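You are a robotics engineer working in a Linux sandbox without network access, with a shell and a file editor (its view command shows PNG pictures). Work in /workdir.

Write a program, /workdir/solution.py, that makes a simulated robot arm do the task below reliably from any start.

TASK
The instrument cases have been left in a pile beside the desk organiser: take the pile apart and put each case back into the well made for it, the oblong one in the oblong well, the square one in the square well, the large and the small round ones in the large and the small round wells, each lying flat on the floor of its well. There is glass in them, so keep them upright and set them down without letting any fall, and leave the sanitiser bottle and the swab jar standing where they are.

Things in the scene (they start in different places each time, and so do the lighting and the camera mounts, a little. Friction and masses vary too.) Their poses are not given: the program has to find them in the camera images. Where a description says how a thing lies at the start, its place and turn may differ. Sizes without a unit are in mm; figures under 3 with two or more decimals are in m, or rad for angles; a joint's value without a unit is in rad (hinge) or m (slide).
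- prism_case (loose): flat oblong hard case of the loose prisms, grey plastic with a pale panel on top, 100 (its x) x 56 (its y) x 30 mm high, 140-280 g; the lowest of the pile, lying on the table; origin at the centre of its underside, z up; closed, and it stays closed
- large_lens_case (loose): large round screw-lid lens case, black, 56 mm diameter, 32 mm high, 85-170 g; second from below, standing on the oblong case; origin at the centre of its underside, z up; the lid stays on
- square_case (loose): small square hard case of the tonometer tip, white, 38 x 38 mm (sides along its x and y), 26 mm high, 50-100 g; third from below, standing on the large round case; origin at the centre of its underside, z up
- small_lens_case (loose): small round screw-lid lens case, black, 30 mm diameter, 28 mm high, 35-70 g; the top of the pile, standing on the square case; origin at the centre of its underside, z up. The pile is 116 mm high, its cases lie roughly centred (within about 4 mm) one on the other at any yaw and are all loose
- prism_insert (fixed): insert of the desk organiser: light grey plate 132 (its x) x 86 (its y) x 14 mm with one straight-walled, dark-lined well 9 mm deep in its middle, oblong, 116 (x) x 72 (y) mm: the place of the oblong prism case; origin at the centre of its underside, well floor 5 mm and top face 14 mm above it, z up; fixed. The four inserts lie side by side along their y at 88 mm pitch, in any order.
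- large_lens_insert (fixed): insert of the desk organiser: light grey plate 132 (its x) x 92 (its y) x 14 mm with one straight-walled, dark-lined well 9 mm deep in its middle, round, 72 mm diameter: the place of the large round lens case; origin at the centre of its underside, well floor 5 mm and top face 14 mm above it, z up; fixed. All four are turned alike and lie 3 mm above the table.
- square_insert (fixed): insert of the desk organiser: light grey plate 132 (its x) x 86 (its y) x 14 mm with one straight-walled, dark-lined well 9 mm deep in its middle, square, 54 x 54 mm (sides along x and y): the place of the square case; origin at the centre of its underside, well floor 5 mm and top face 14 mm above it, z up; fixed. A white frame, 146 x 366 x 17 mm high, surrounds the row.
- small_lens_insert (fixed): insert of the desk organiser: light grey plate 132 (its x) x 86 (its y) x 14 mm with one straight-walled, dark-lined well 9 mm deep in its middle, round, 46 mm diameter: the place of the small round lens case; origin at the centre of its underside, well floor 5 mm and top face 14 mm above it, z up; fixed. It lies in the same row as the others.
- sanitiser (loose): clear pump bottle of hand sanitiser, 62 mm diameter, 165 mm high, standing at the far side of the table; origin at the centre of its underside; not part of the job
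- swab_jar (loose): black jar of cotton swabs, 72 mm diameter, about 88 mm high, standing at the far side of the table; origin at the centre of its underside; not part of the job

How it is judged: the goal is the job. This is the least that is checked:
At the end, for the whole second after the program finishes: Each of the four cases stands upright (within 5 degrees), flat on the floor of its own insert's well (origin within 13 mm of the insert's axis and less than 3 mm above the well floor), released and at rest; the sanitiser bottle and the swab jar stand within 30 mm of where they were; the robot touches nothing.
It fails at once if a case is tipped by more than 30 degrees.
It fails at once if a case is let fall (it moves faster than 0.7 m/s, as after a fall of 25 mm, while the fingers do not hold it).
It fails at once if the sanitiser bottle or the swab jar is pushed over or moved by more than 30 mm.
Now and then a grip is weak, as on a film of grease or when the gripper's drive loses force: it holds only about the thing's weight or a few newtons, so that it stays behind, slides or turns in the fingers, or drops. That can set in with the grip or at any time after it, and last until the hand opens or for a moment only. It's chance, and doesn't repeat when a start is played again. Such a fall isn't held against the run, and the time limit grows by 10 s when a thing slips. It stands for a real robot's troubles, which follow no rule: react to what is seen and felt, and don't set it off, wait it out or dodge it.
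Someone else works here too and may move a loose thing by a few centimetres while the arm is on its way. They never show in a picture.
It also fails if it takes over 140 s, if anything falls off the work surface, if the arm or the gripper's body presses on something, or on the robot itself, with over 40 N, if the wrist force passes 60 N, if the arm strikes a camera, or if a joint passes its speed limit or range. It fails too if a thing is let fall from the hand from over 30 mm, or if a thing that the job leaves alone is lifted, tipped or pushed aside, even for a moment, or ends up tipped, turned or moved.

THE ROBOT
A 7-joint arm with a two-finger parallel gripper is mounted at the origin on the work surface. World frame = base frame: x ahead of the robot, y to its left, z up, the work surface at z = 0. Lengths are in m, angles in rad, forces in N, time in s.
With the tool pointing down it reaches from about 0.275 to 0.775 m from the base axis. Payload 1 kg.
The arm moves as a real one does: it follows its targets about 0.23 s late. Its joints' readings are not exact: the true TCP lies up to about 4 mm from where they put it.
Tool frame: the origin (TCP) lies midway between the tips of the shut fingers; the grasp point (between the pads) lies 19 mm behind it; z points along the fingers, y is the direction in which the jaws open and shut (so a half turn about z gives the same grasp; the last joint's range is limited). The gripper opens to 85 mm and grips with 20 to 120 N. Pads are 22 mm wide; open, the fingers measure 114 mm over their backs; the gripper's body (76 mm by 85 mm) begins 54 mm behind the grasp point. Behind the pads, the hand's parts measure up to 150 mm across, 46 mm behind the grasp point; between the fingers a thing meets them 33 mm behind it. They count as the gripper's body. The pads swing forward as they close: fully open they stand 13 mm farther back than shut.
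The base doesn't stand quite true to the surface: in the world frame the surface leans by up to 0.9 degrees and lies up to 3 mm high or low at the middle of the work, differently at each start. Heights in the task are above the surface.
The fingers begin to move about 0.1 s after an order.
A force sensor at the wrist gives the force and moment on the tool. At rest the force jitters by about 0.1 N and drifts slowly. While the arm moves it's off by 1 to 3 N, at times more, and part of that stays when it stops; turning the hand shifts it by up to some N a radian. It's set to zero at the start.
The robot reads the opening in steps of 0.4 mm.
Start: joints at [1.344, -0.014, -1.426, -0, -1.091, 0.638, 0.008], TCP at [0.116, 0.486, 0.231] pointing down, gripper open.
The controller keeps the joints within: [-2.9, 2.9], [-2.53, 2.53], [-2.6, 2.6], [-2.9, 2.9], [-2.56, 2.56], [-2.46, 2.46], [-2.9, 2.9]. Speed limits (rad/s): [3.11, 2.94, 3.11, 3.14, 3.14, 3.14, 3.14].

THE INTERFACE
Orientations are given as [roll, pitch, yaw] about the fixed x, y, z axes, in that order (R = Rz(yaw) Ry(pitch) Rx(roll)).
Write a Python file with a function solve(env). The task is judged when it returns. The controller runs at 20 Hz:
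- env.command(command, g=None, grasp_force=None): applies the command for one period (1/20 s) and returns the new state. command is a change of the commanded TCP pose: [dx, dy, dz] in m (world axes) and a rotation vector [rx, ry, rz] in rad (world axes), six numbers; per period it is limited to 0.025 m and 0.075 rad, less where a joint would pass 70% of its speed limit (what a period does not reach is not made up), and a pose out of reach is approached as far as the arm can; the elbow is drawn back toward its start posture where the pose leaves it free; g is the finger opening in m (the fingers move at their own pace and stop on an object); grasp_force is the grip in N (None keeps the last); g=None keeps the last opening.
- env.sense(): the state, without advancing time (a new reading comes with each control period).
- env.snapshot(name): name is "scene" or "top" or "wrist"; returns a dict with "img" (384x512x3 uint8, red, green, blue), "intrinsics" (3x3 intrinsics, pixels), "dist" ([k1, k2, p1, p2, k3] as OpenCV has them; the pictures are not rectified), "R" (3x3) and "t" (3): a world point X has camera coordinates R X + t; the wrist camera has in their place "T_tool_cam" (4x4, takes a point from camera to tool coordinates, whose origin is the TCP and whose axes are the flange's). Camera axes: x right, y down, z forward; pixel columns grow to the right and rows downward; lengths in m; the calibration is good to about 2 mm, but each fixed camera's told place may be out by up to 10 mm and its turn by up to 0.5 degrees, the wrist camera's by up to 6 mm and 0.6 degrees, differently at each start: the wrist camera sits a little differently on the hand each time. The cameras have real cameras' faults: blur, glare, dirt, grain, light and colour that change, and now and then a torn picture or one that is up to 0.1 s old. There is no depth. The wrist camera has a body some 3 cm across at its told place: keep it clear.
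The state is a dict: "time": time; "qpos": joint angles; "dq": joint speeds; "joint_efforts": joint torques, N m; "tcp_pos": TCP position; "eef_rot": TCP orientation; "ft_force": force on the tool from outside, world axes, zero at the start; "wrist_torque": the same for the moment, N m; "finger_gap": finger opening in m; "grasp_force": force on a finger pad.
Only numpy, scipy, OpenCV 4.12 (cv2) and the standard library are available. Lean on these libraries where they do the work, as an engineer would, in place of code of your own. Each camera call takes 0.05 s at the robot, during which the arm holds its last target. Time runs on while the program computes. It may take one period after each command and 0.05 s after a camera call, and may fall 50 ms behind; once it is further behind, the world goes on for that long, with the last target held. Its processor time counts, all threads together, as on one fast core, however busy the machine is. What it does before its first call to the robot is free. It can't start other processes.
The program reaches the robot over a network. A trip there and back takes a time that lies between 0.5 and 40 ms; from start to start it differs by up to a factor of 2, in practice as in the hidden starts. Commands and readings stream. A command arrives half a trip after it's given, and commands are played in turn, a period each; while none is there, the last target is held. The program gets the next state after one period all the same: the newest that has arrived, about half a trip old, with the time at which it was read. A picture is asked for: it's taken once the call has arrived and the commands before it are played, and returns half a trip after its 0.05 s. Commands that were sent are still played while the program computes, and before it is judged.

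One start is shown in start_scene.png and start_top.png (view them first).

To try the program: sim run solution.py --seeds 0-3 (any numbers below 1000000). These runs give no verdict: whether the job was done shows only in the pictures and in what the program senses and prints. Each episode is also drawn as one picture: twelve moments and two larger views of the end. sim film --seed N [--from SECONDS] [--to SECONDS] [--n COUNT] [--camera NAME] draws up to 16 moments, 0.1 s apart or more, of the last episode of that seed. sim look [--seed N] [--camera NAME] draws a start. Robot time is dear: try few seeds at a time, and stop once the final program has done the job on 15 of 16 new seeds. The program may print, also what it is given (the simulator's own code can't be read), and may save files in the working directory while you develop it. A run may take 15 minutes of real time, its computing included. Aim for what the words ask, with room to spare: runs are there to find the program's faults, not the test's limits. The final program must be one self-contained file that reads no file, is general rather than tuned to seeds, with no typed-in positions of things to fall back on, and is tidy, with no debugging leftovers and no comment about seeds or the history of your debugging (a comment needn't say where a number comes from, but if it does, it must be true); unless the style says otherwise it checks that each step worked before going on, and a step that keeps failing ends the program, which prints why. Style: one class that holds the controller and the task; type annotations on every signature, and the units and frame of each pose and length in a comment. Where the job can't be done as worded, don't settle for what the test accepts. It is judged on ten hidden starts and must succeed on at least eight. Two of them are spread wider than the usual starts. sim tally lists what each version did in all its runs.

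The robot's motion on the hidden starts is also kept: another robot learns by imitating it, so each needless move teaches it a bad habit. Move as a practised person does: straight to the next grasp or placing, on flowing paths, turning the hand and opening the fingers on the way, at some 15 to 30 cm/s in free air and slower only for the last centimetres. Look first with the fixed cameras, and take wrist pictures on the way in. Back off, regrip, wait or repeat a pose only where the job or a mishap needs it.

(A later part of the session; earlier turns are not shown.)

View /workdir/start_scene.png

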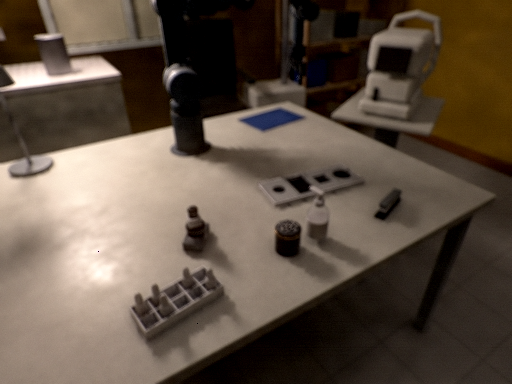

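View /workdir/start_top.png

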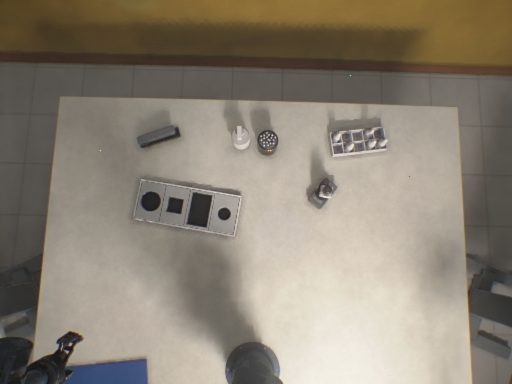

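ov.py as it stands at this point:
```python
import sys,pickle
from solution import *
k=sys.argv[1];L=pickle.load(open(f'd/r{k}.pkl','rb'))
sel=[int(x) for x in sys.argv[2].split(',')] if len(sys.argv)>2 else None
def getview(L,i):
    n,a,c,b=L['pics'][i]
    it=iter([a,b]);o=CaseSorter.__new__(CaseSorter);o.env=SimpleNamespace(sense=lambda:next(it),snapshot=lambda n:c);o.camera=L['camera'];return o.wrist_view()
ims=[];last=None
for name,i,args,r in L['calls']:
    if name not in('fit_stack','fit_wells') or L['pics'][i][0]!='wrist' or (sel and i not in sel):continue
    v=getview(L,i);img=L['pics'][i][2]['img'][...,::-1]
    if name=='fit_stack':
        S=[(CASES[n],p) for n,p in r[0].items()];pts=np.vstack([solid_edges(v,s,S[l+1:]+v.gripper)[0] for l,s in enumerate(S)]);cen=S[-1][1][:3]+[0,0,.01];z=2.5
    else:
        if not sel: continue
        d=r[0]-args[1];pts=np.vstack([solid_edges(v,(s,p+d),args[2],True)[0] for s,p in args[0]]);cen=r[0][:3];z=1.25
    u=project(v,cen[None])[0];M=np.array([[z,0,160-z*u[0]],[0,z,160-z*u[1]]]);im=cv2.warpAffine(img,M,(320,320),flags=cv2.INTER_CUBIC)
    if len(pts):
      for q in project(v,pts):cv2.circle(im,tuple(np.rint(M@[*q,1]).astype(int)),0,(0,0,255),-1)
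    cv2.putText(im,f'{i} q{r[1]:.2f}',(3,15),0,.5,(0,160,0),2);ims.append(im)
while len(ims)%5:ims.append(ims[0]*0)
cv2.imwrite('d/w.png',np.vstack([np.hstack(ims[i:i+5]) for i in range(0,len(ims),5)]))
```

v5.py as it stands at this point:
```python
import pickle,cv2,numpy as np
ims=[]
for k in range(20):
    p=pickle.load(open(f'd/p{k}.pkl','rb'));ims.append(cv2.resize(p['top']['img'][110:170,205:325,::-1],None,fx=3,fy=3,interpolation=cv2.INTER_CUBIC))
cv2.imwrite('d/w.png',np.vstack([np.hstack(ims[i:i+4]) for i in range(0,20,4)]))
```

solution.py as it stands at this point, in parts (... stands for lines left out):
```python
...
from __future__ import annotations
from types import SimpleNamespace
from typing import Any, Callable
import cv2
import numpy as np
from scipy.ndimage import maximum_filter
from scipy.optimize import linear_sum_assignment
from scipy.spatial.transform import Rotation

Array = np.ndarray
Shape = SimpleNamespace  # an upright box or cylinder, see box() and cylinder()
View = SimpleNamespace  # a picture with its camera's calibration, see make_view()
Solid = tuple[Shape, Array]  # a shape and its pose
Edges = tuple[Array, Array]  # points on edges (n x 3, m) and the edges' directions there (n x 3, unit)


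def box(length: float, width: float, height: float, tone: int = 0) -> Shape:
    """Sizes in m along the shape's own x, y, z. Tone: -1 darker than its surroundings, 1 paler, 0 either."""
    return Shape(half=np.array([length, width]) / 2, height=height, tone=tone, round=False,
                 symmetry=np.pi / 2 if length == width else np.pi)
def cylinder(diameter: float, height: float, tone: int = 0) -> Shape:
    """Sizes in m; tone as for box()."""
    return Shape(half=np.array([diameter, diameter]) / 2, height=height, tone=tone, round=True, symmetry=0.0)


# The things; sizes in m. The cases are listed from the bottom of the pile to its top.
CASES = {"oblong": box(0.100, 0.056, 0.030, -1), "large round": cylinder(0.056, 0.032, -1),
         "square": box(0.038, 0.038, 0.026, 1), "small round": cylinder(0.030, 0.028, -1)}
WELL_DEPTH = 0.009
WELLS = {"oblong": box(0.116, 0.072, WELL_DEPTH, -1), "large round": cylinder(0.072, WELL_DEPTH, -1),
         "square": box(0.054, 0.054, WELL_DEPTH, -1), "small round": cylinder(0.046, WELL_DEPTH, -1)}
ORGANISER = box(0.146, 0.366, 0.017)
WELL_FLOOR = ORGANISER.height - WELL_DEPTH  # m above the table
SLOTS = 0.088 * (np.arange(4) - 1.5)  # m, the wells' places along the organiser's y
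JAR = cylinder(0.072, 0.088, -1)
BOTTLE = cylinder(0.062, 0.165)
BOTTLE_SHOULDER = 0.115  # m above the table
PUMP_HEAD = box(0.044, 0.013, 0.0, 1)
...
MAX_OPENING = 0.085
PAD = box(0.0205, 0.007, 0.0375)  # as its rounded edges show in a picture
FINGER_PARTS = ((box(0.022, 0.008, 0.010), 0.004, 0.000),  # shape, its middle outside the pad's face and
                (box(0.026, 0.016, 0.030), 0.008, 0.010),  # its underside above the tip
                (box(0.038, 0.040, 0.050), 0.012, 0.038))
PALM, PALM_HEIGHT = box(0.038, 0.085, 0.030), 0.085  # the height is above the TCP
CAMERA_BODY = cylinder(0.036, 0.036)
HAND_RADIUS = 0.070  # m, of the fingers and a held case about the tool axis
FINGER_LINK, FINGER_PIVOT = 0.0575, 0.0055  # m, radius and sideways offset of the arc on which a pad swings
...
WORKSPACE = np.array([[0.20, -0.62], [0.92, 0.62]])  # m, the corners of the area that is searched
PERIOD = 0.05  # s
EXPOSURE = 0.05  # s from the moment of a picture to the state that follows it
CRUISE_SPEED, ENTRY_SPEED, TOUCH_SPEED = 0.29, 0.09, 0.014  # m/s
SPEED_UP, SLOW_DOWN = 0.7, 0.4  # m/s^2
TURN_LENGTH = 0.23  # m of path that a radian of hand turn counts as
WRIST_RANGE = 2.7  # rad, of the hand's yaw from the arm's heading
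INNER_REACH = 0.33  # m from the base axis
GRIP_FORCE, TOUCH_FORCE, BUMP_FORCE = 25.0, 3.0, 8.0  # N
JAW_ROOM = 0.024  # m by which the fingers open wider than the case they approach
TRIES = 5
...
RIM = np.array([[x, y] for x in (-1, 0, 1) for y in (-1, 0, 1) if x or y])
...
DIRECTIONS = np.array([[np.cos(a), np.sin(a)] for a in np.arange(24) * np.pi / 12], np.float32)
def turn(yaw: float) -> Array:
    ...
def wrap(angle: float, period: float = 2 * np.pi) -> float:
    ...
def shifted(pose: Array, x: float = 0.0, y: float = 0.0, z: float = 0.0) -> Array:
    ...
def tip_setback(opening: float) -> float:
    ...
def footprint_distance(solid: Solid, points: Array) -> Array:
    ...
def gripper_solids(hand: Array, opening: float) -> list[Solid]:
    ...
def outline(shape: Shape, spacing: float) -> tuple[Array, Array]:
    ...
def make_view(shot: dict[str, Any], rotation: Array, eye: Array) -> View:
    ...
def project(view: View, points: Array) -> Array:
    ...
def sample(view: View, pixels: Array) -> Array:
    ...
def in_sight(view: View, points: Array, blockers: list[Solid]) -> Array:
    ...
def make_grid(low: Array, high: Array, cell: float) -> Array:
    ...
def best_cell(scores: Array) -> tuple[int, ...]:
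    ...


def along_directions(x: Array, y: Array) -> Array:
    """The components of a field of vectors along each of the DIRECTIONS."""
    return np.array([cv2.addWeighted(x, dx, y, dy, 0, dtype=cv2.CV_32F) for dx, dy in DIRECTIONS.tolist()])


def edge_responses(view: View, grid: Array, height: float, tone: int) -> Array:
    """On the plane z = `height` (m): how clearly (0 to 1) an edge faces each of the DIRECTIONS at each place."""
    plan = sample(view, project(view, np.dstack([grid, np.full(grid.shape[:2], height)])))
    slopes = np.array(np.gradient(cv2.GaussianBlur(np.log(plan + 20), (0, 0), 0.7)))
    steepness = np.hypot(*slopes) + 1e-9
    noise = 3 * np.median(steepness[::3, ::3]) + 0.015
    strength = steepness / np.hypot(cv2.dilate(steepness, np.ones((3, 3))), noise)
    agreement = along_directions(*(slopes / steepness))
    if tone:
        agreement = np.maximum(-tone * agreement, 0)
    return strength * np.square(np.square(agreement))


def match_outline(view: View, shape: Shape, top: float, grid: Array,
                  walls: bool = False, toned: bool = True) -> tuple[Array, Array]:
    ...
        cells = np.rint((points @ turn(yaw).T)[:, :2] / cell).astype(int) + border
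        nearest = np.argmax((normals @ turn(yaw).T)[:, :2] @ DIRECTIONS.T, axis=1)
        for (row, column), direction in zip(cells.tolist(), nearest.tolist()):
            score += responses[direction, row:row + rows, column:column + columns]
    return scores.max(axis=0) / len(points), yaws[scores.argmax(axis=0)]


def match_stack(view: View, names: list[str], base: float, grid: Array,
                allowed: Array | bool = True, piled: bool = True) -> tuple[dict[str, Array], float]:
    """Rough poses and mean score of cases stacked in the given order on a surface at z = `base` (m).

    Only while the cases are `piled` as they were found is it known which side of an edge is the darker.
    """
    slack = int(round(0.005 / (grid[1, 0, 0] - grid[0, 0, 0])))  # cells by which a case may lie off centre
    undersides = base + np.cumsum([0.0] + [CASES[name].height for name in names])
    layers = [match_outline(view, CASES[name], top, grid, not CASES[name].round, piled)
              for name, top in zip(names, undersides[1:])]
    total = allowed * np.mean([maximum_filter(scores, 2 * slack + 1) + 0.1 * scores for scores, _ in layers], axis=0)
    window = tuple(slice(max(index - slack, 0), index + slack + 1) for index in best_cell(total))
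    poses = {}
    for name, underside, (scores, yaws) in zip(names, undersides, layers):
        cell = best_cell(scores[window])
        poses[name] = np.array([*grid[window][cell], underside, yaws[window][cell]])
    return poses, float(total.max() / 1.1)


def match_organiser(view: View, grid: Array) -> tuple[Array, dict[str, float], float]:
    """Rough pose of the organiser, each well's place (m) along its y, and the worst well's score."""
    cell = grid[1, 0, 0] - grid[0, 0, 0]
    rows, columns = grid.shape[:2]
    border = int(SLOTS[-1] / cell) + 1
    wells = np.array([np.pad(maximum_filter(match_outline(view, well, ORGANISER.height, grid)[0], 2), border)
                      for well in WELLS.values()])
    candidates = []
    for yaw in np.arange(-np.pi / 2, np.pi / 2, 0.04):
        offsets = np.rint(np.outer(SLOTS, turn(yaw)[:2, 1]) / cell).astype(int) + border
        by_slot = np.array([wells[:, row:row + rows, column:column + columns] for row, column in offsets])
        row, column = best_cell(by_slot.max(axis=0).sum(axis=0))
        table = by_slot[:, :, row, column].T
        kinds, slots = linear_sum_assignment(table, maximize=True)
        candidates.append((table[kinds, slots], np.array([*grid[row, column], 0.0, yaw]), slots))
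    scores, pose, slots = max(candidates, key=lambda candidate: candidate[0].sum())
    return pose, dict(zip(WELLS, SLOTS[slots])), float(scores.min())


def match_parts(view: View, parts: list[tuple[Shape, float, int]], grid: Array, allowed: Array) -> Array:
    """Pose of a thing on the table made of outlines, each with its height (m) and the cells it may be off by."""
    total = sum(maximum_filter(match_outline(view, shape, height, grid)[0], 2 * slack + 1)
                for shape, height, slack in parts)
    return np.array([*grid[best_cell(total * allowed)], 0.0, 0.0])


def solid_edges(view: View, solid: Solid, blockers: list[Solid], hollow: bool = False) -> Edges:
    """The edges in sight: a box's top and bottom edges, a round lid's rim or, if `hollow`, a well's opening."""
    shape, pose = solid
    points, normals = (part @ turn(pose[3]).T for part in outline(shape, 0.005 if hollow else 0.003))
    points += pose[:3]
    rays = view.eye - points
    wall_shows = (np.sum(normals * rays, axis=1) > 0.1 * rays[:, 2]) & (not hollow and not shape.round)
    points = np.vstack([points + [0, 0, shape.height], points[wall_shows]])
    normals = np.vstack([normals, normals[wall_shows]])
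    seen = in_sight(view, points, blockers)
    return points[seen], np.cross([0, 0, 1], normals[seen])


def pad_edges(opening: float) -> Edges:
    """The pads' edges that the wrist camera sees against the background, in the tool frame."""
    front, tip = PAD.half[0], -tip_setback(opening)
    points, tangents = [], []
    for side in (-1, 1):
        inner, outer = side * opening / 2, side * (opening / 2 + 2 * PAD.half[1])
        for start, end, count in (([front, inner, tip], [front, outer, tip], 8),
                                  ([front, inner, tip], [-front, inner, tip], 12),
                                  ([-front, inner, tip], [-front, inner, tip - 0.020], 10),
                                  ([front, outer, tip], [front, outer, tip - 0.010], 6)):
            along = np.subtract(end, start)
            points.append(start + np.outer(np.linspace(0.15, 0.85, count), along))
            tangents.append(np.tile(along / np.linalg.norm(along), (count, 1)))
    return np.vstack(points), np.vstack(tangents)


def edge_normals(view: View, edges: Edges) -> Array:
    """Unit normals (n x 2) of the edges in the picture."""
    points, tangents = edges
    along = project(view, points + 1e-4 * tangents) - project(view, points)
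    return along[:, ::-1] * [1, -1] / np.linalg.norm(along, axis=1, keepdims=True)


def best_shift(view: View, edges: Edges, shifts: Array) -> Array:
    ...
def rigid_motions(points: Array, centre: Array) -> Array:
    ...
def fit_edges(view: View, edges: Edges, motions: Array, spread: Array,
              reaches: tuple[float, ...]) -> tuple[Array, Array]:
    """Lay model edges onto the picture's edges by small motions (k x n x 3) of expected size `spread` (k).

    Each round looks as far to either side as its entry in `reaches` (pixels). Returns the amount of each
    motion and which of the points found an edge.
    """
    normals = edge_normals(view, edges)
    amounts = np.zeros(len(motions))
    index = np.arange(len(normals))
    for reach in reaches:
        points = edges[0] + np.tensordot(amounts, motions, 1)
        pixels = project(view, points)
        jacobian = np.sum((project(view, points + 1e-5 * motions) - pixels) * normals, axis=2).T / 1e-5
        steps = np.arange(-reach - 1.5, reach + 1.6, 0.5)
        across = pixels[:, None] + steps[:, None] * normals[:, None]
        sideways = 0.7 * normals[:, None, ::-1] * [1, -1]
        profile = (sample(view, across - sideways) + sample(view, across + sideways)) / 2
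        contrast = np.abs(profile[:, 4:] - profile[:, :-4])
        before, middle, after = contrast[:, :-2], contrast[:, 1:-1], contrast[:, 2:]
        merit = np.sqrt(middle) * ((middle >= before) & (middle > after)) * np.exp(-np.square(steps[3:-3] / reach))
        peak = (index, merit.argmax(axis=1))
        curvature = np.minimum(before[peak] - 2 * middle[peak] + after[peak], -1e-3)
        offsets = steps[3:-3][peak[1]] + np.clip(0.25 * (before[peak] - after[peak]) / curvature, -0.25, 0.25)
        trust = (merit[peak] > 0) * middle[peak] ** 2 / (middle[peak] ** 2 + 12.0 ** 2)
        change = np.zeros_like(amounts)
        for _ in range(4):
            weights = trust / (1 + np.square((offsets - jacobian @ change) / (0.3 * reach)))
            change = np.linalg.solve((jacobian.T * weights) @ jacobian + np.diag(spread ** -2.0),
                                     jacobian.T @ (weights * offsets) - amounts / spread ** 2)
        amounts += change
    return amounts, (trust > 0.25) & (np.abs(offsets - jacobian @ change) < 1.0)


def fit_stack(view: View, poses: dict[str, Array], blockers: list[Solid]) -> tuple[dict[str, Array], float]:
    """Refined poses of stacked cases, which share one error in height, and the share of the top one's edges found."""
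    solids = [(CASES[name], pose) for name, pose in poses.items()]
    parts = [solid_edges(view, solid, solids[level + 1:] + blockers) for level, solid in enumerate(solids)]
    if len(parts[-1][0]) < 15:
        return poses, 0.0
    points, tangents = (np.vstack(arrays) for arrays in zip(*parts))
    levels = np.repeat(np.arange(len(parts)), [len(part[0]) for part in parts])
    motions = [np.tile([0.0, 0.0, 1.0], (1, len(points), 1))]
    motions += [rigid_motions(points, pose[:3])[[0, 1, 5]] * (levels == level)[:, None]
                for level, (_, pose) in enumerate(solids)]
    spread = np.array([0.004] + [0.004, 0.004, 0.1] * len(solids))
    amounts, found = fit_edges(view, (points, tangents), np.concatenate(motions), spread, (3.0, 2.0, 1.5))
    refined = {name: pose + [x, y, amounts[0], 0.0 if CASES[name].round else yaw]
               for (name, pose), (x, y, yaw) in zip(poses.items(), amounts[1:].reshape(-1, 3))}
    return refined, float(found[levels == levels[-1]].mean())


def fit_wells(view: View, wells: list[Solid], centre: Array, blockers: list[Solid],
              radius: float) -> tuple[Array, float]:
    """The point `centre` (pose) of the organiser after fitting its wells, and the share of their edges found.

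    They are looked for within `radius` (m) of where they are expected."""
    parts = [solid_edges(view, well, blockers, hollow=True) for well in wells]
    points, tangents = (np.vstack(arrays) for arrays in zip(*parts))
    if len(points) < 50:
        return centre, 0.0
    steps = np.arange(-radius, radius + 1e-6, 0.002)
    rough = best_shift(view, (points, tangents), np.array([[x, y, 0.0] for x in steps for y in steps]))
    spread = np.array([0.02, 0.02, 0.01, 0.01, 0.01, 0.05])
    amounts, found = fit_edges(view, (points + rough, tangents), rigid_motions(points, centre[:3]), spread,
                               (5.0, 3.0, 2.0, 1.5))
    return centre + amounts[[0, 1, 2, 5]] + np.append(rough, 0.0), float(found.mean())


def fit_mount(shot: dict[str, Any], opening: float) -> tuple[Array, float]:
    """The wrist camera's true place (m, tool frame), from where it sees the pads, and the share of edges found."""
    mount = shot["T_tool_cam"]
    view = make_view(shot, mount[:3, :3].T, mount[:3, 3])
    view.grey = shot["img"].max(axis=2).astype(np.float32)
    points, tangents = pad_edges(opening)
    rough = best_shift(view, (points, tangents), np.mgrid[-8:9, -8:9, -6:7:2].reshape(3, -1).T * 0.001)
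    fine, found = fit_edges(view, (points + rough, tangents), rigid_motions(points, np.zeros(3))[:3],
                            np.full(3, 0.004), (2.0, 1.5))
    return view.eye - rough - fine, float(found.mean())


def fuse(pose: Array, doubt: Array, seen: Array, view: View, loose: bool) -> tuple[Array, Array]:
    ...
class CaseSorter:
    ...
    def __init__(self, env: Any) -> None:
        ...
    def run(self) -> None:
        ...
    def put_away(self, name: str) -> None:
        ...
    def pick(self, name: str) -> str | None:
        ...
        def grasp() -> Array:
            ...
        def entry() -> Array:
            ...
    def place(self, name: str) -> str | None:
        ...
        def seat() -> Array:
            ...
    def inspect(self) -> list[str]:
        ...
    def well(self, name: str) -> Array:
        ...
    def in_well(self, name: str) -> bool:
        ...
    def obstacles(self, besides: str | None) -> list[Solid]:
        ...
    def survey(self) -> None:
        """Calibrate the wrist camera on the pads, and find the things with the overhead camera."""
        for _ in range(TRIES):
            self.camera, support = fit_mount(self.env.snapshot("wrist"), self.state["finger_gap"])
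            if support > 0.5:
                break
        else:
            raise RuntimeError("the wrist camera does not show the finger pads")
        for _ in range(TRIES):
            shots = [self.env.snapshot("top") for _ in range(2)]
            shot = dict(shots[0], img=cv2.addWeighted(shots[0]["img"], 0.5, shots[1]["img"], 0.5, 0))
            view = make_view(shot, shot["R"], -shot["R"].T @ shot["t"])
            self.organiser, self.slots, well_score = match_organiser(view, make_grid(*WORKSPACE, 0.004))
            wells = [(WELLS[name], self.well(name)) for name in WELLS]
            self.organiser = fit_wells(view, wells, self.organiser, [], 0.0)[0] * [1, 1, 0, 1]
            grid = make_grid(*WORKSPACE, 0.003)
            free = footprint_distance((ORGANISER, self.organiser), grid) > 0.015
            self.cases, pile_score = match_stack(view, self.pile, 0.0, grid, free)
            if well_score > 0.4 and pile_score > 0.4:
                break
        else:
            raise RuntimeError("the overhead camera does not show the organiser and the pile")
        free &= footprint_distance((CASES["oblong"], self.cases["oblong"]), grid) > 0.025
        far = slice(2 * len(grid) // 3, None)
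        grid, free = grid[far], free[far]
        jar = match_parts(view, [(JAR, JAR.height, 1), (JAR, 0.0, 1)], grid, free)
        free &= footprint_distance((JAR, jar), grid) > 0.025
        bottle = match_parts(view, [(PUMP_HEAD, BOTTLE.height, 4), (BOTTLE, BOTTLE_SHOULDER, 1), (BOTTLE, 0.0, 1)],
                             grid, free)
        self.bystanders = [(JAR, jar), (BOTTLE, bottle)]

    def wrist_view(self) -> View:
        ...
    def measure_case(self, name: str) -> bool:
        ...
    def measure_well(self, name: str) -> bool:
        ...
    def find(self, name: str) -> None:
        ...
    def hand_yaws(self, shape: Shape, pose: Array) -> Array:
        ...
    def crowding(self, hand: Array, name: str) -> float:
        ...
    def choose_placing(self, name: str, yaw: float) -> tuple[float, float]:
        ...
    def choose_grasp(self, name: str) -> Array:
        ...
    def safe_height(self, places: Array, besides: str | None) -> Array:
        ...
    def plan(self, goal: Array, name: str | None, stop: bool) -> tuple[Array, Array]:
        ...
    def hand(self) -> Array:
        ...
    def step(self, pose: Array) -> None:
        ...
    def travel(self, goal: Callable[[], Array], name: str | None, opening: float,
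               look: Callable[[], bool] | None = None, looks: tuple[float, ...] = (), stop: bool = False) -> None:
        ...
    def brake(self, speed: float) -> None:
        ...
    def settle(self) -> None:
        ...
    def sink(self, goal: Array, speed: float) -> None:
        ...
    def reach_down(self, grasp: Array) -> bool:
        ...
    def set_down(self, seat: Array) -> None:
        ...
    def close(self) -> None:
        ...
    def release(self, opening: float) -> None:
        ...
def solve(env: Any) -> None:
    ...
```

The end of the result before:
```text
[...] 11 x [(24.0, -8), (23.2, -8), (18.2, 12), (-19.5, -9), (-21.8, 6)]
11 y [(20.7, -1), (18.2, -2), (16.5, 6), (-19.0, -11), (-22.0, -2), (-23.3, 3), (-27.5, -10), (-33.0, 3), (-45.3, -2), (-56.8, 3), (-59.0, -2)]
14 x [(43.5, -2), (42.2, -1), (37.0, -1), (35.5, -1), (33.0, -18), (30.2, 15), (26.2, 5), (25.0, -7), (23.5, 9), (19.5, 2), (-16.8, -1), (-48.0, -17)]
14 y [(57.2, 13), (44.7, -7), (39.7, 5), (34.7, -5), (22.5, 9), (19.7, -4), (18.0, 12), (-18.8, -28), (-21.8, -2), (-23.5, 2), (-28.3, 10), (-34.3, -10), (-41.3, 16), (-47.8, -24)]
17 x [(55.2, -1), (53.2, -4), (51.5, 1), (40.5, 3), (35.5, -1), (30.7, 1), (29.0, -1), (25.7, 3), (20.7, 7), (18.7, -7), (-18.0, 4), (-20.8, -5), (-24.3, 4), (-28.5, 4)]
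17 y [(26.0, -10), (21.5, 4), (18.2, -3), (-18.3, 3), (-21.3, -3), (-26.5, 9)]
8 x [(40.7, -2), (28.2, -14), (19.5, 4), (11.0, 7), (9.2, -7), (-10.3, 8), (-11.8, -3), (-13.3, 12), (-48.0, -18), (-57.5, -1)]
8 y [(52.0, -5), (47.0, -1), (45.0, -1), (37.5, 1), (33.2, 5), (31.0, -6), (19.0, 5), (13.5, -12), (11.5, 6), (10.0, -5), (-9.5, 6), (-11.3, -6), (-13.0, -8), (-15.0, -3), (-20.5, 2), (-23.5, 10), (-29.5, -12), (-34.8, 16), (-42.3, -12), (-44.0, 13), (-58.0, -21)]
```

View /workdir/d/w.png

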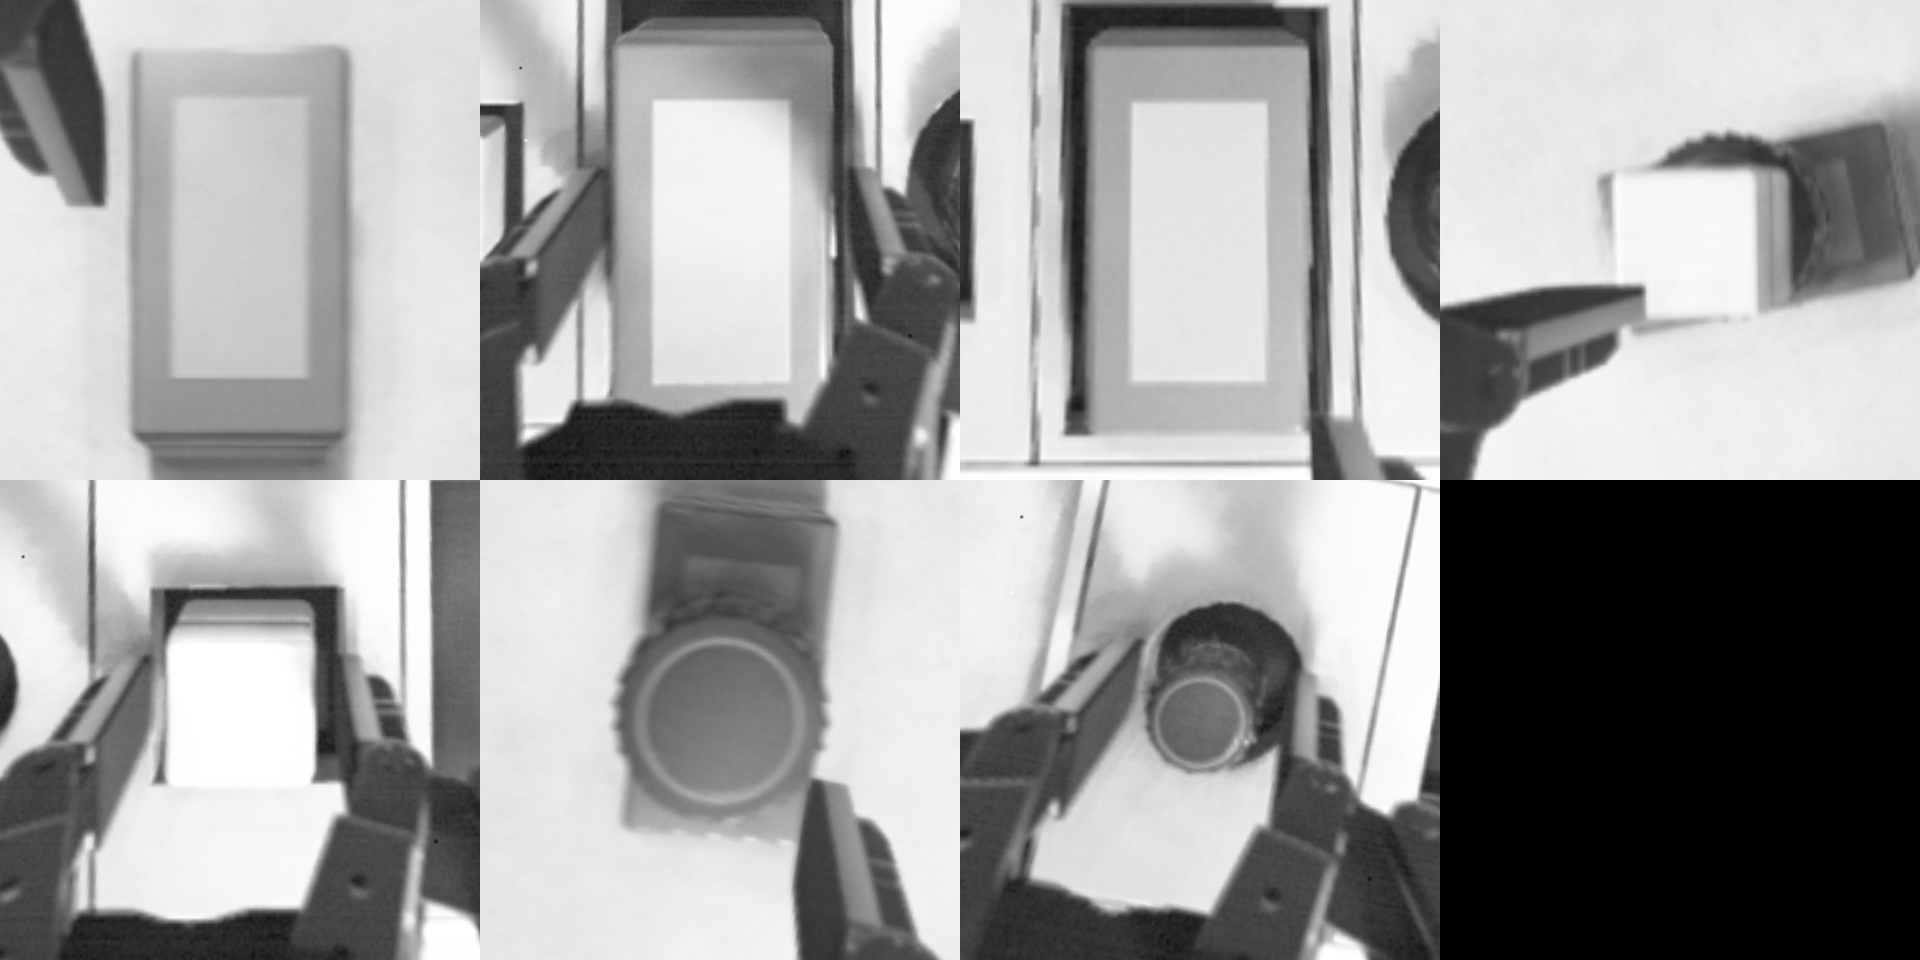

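```bash
cd /workdir; python3 - <<'E'
s=open('solution.py').read()
def rep(a,b):
    global s
    assert s.count(a)==1,(s.count(a),a)
    s=s.replace(a,b)
def between(a,b,new):
    global s
    i=s.index(a);j=s.index(b,i);s=s[:i]+new+s[j:]
between('CASES = {','WELL_DEPTH =','''CASES = {"oblong": box(0.100, 0.056, 0.030), "large round": cylinder(0.056, 0.032),
         "square": box(0.038, 0.038, 0.026), "small round": cylinder(0.030, 0.028)}
# How they show in pictures: the outline of the lid, then the marks on it (a panel, or the two edges of a ring).
LOOKS = {"oblong": [box(0.098, 0.055, 0.030, -1), box(0.070, 0.034, 0.0, 1)],
         "large round": [cylinder(0.053, 0.032, -1), cylinder(0.0425, 0.0, 1), cylinder(0.037, 0.0, -1)],
         "square": [box(0.037, 0.037, 0.026, 1)],
         "small round": [cylinder(0.028, 0.028, -1), cylinder(0.0235, 0.0, 1), cylinder(0.0192, 0.0, -1)]}
''')
rep("Edges = tuple[Array, Array]  # points on edges (n x 3, m) and the edges' directions there (n x 3, unit)",
    "# Points on edges (n x 3, m), the edges' directions there (n x 3, unit) and tones (n). The tone is 1 if the left\n# side, seen from above, is the paler, -1 if it is the darker, and 0 if that is not known.\nEdges = tuple[Array, Array, Array]")
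between('def edge_responses','def match_organiser','''def edge_responses(view: View, grid: Array, height: float) -> Array:
    """On the plane z = `height` (m): how clearly (0 to 1) there is an edge that darkens in each of the DIRECTIONS."""
    plan = sample(view, project(view, np.dstack([grid, np.full(grid.shape[:2], height)])))
    slopes = -np.array(np.gradient(cv2.GaussianBlur(np.log(plan + 20), (0, 0), 0.7)))
    steepness = np.hypot(*slopes) + 1e-9
    noise = 3 * np.median(steepness[::3, ::3]) + 0.015
    strength = steepness / np.hypot(cv2.dilate(steepness, np.ones((3, 3))), noise)
    return strength * np.square(np.square(np.maximum(along_directions(*(slopes / steepness)), 0)))


def match_outlines(view: View, shapes: list[Shape], top: float, grid: Array,
                   walls: bool = False) -> tuple[Array, Array]:
    """For each place of the grid: how well (0 to 1) concentric outlines at z = `top` (m) fit, and at which yaw.

    With `walls`, the first shape's bottom edge counts as much as its top edge on the sides that face the camera.
    """
    outer, cell = shapes[0], grid[1, 0, 0] - grid[0, 0, 0]
    border = int(np.hypot(*outer.half) / cell) + 2
    wide = make_grid(grid[0, 0] - border * cell, grid[-1, -1] + (border + 0.5) * cell, cell)
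    layers = [edge_responses(view, wide, top)] * len(shapes)
    if walls:
        facing = outer.tone * along_directions(*cv2.split(view.eye[:2] - wide)) > 0
        layers[0] = np.where(facing, (layers[0] + edge_responses(view, wide, top - outer.height)) / 2, layers[0])
    yaws = np.linspace(0, outer.symmetry, int(outer.symmetry * outer.half.max() / cell / 2) + 1, endpoint=False)
    rows, columns = grid.shape[:2]
    scores = np.zeros((len(yaws), rows, columns), np.float32)
    count = 0
    for shape, responses in zip(shapes, layers):
        points, normals = outline(shape, max(1.5 * cell, outer.half.sum() / 12))
        count += len(points)
        for score, yaw in zip(scores, yaws):
            cells = np.rint((points @ turn(yaw).T)[:, :2] / cell).astype(int) + border
            for tone in [shape.tone] if shape.tone else [-1, 1]:
                nearest = np.argmax(tone * (normals @ turn(yaw).T)[:, :2] @ DIRECTIONS.T, axis=1)
                for (row, column), direction in zip(cells.tolist(), nearest.tolist()):
                    score += responses[direction, row:row + rows, column:column + columns]
    return scores.max(axis=0) / count, yaws[scores.argmax(axis=0)]


def match_stack(view: View, names: list[str], base: float, grid: Array,
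                allowed: Array | bool = True, marks: bool = True) -> tuple[dict[str, Array], float]:
    """Rough poses and mean score of cases stacked in the given order on a surface at z = `base` (m).

    With `marks`, the marks on the top case are looked for as well.
    """
    slack = int(round(0.005 / (grid[1, 0, 0] - grid[0, 0, 0])))  # cells by which a case may lie off centre
    undersides = base + np.cumsum([0.0] + [CASES[name].height for name in names])
    layers = [match_outlines(view, LOOKS[name] if marks and name == names[-1] else LOOKS[name][:1], top, grid,
                             walls=not CASES[name].round) for name, top in zip(names, undersides[1:])]
    total = allowed * np.mean([0.9 * maximum_filter(scores, 2 * slack + 1) + 0.1 * scores for scores, _ in layers], 0)
    window = tuple(slice(max(index - slack, 0), index + slack + 1) for index in best_cell(total))
    poses = {}
    for name, underside, (scores, yaws) in zip(names, undersides, layers):
        cell = best_cell(scores[window])
        poses[name] = np.array([*grid[window][cell], underside, yaws[window][cell]])
    return poses, float(total.max())


''')
rep("match_outline(view, well, ORG","match_outlines(view, [well], ORG")
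rep("match_outline(view, shape, height, grid)","match_outlines(view, [shape], height, grid)")
rep("    return np.array([*grid[best_cell(total * allowed)], 0.0, 0.0])","    clutter = cv2.GaussianBlur(total, (0, 0), 12)\n    return np.array([*grid[best_cell((total - clutter) * allowed)], 0.0, 0.0])")
between('def solid_edges','def pad_edges','''def joined(parts: list[Edges]) -> Edges:
    """Several sets of edges as one."""
    points, tangents, tones = (np.concatenate(arrays) for arrays in zip(*parts))
    return points, tangents, tones


def ring_of_edges(view: View, shape: Shape, pose: Array, spacing: float, blockers: list[Solid],
                  bottom: bool = False) -> Edges:
    """What is in sight of a shape's outline at a pose; of a `bottom` edge, only the sides that face the camera."""
    points, normals = (part @ turn(pose[3]).T for part in outline(shape, spacing))
    points += pose[:3]
    rays = view.eye - points
    seen = in_sight(view, points, blockers) & (not bottom or np.sum(normals * rays, axis=1) > 0.1 * rays[:, 2])
    return points[seen], np.cross([0, 0, 1], normals[seen]), np.full(seen.sum(), shape.tone)


def case_edges(view: View, name: str, pose: Array, blockers: list[Solid]) -> Edges:
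    """The edges of a case that are in sight: its lid's outline and marks, and the bottom edge of a box."""
    lid = shifted(pose, z=CASES[name].height)
    parts = [ring_of_edges(view, shape, lid, 0.003, blockers) for shape in LOOKS[name]]
    if not CASES[name].round:
        parts.append(ring_of_edges(view, LOOKS[name][0], pose, 0.003, blockers, bottom=True))
    return joined(parts)


''')
rep("    return np.vstack(points), np.vstack(tangents)\n","    return np.vstack(points), np.vstack(tangents), np.zeros(sum(map(len, points)))\n")
rep('''    """Unit normals (n x 2) of the edges in the picture."""
    points, tangents = edges''','''    """Unit normals (n x 2) of the edges in the picture, pointing to their left."""
    points, tangents, _ = edges''')
rep("        contrast = np.abs(profile[:, 4:] - profile[:, :-4])\n","        rise = profile[:, 4:] - profile[:, :-4]\n        contrast = np.where(edges[2][:, None], np.maximum(edges[2][:, None] * rise, 0), np.abs(rise))\n")
rep("    parts = [solid_edges(view, solid, solids[level + 1:] + blockers) for level, solid in enumerate(solids)]","    parts = [case_edges(view, name, pose, solids[level + 1:] + blockers)\n             for level, (name, pose) in enumerate(poses.items())]")
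rep('''    points, tangents = (np.vstack(arrays) for arrays in zip(*parts))
    levels''','''    edges = joined(parts)
    points = edges[0]
    levels''')
rep("fit_edges(view, (points, tangents), np.concatenate","fit_edges(view, edges, np.concatenate")
rep('''    parts = [solid_edges(view, well, blockers, hollow=True) for well in wells]
    points, tangents = (np.vstack(arrays) for arrays in zip(*parts))
''','''    points, *rest = joined([ring_of_edges(view, shape, shifted(pose, z=WELL_DEPTH), 0.005, blockers)
                            for shape, pose in wells])
''')
rep("best_shift(view, (points, tangents), np.array","best_shift(view, (points, *rest), np.array")
rep("(points + rough, tangents), rigid_motions(points, centre","(points + rough, *rest), rigid_motions(points, centre")
rep("    points, tangents = pad_edges(opening)","    points, *rest = pad_edges(opening)")
rep("best_shift(view, (points, tangents), np.mgrid","best_shift(view, (points, *rest), np.mgrid")
rep("(points + rough, tangents), rigid_motions(points, np","(points + rough, *rest), rigid_motions(points, np")
rep("0.0, grid, free)\n            if well","0.0, grid, free, marks=False)\n            if well")
open('solution.py','w').write(s)
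E
cat > common.py <<'E'
import os;os.environ['OPENBLAS_NUM_THREADS']='1'
import pickle,time,sys
from solution import *
cv2.setNumThreads(1)
np.set_printoptions(precision=1,suppress=True,linewidth=200)
def load(k):return pickle.load(open(f'd/r{k}.pkl','rb'))
def getview(L,i):
    n,a,c,b=L['pics'][i]
    it=iter([a,b]);o=CaseSorter.__new__(CaseSorter);o.env=SimpleNamespace(sense=lambda:next(it),snapshot=lambda n:c);o.camera=L['camera'];return o.wrist_view()
def tile(L,i,v,poses,txt,z=2.5):
    S=[(CASES[n],p) for n,p in poses.items()];pts=np.vstack([case_edges(v,n,p,S[l+1:]+v.gripper)[0] for l,(n,p) in enumerate(poses.items())]);cen=S[-1][1][:3]+[0,0,.02]
    u=project(v,cen[None])[0];M=np.array([[z,0,160-z*u[0]],[0,z,160-z*u[1]]]);im=cv2.warpAffine(L['pics'][i][2]['img'][...,::-1],M,(320,320),flags=cv2.INTER_CUBIC)
    if len(pts):
      for q in project(v,pts):cv2.circle(im,tuple(np.rint(M@[*q,1]).astype(int)),1,(0,0,255),-1)
    cv2.putText(im,txt,(3,15),0,.5,(0,160,0),2);return im
def sheet(ims,n=5):
    while len(ims)%n:ims.append(ims[0]*0)
    cv2.imwrite('d/w.png',np.vstack([np.hstack(ims[i:i+n]) for i in range(0,len(ims),n)]))
E
cat > t6.py <<'E'
from common import *
L=load(0);ims=[]
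for name,i,args,r in L['calls']:
    if name!='match_stack' or i<3:continue
    v=getview(L,i);names=list(r[0]);cen=r[0][names[-1]][:2];base=r[0][names[0]][2];base=-.002 if base<0 else .009
    t=time.process_time();P,s=match_stack(v,names,base,make_grid(cen-.055,cen+.055,.0015));t=time.process_time()-t;Q,q=fit_stack(v,P,v.gripper)
    print(i,names[-1],P[names[-1]]*1e3,Q[names[-1]]*1e3,round(Q[names[0]][2]*1e3,1),round(s,2),round(q,2),round(t*1e3));ims.append(tile(L,i,v,Q,f'{i} {s:.2f} {q:.2f}'))
sheet(ims)
for k in range(20):
    p=pickle.load(open(f'd/p{k}.pkl','rb'));it=iter([p['wrist'],p['top'],p['top2']]*5)
    o=CaseSorter(SimpleNamespace(sense=lambda:p['s'],snapshot=lambda n:next(it)));t=time.process_time();o.survey()
    print(k,o.organiser*1e3,o.cases['square'][:2]*1e3,[b[1][:2]*1e3 for b in o.bystanders],round(time.process_time()-t,2))
E
python3 t6.py
```

View /workdir/d/w.png

```text
3 small round [ 525.5 -239.5   97.     0. ] [ 525.3 -241.3   94.8    0. ] 6.8 0.33 0.42 52
4 small round [ 526.9 -252.9   86.     0. ] [ 526.3 -252.7   84.9    0. ] -3.1 0.47 0.66 46
5 small round [ 526.5 -253.3   86.     0. ] [ 526.1 -252.8   85.5    0. ] -2.5 0.45 0.77 26
8 small round [648.7 239.8   9.    0. ] [647.9 240.3   8.5   0. ] 8.5 0.34 0.74 2
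9 square [ 527.8 -250.    60.  1256.6] [ 527.1 -251.3   59.8 1273.9] -2.2 0.46 0.5 26
10 square [ 527.9 -251.8   60.  1256.6] [ 527.1 -251.8   60.3 1278.5] -1.7 0.42 0.56 25
11 square [ 528.3 -252.7   60.  1256.6] [ 526.6 -252.1   57.9 1279.9] -4.1 0.43 0.89 26
14 square [ 632.7  152.     9.  1413.7] [ 631.4  152.1    7.4 1357.6] 7.4 0.53 0.94 7
15 large round [ 526.9 -250.3   28.     0. ] [ 526.1 -251.3   26.5    0. ] -3.5 0.51 0.58 20
16 large round [ 526.7 -250.7   28.     0. ] [ 526.3 -251.    27.2    0. ] -2.8 0.53 0.54 19
17 large round [ 527.1 -249.5   28.     0. ] [ 526.7 -250.2   27.3    0. ] -2.7 0.58 0.81 22
20 large round [596.9 -21.    9.    0. ] [597.1 -20.9   8.7   0. ] 8.7 0.53 0.58 3
21 oblong [ 519.8 -265.4   -2.  3020.8] [ 519.1 -266.4   -3.1 3039. ] -3.1 0.6 0.33 24
22 oblong [ 519.  -270.8   -2.  3081.2] [ 517.7 -273.    -6.6 3026.7] -6.6 0.41 0.34 23
23 oblong [ 525.  -251.3   -2.  3020.8] [ 525.3 -251.2   -2.2 3035.6] -2.2 0.71 0.76 23
26 oblong [ 614.2   66.7    9.  2960.3] [ 615.    65.    10.8 2946.6] 10.8 0.28 0.46 23
27 small round [648.6 242.9   9.    0. ] [648.2 243.9   7.5   0. ] 7.5 0.41 0.73 3
28 square [ 632.2  151.6    9.  1413.7] [ 632.4  153.1    7.9 1373.3] 7.9 0.61 0.96 7
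29 large round [597.4 -19.1   9.    0. ] [595.8 -20.5   6.3   0. ] 6.3 0.55 0.74 4
30 oblong [ 615.2   71.4    9.  2960.3] [ 615.1   72.3    7.5 2964.3] 7.5 0.36 0.37 23
0 [ 629.3  112.9   -0.  -202.1] [ 533. -248.] [array([788., -98.]), array([806.,  49.])] 0.52
1 [ 541.   156.7   -0.  -172.9] [ 551. -119.] [array([818., -98.]), array([773.,  73.])] 0.37
2 [604.2 -93.3  -0.  178.5] [605. 157.] [array([782., -98.]), array([797.,  94.])] 0.39
3 [ 522.8 -225.8   -0.    30.4] [458. 256.] [array([821.,  91.]), array([ 767., -125.])] 0.37
4 [ 552.4  245.    -0.  -164.7] [ 635. -203.] [array([791.,  52.]), array([ 818., -110.])] 0.4
5 [ 515.4 -259.9   -0.   -93.8] [665. 187.] [array([758.,  70.]), array([776., -50.])] 0.59
6 [528.  158.2  -0.  -44.5] [ 656. -275.] [array([833., -74.]), array([782.,  67.])] 0.57
7 [ 439.6 -185.7   -0.  -106. ] [503. 124.] [array([758., -77.]), array([797.,  46.])] 0.64
8 [ 522.6  263.1   -0.  -143.6] [ 623. -134.] [array([764.,  70.]), array([827., -29.])] 0.59
9 [ 490.9  100.8   -0.  -184.7] [ 455. -203.] [array([ 767., -125.]), array([800.,  37.])] 0.54
10 [ 464.4 -280.5   -0.   106.9] [653. 112.] [array([800., 109.]), array([797., -71.])] 0.56
11 [554.9 205.6  -0.  111.1] [ 506. -173.] [array([797., -74.]), array([761.,  28.])] 0.55
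12 [ 587.2  -92.6   -0.  -133.2] [629. 220.] [array([815., -62.]), array([794., 106.])] 0.56
13 [ 507.1 -188.    -0.   149.7] [494.  88.] [array([809.,  79.]), array([830., -23.])] 0.57
14 [ 483.   156.1   -0.  -179.3] [ 626. -221.] [array([755., -53.]), array([776., 127.])] 0.58
15 [ 528.8 -173.2   -0.   -94.6] [581. 256.] [array([764.,  97.]), array([800., -68.])] 0.37
16 [441.9 113.5  -0.  -52.6] [ 467. -182.] [array([761., 115.]), array([ 764., -107.])] 0.4
17 [ 500.2 -186.5   -0.   -64.1] [614. 211.] [array([770.,  52.]), array([794., -74.])] 0.4
18 [ 633.7 -145.2   -0.  -168.4] [494. 172.] [array([785.,  94.]), array([803., -41.])] 0.39
19 [ 428.2 -135.3   -0.  -170.5] [536. 223.] [array([845., -65.]), array([761.,  52.])] 0.4
```

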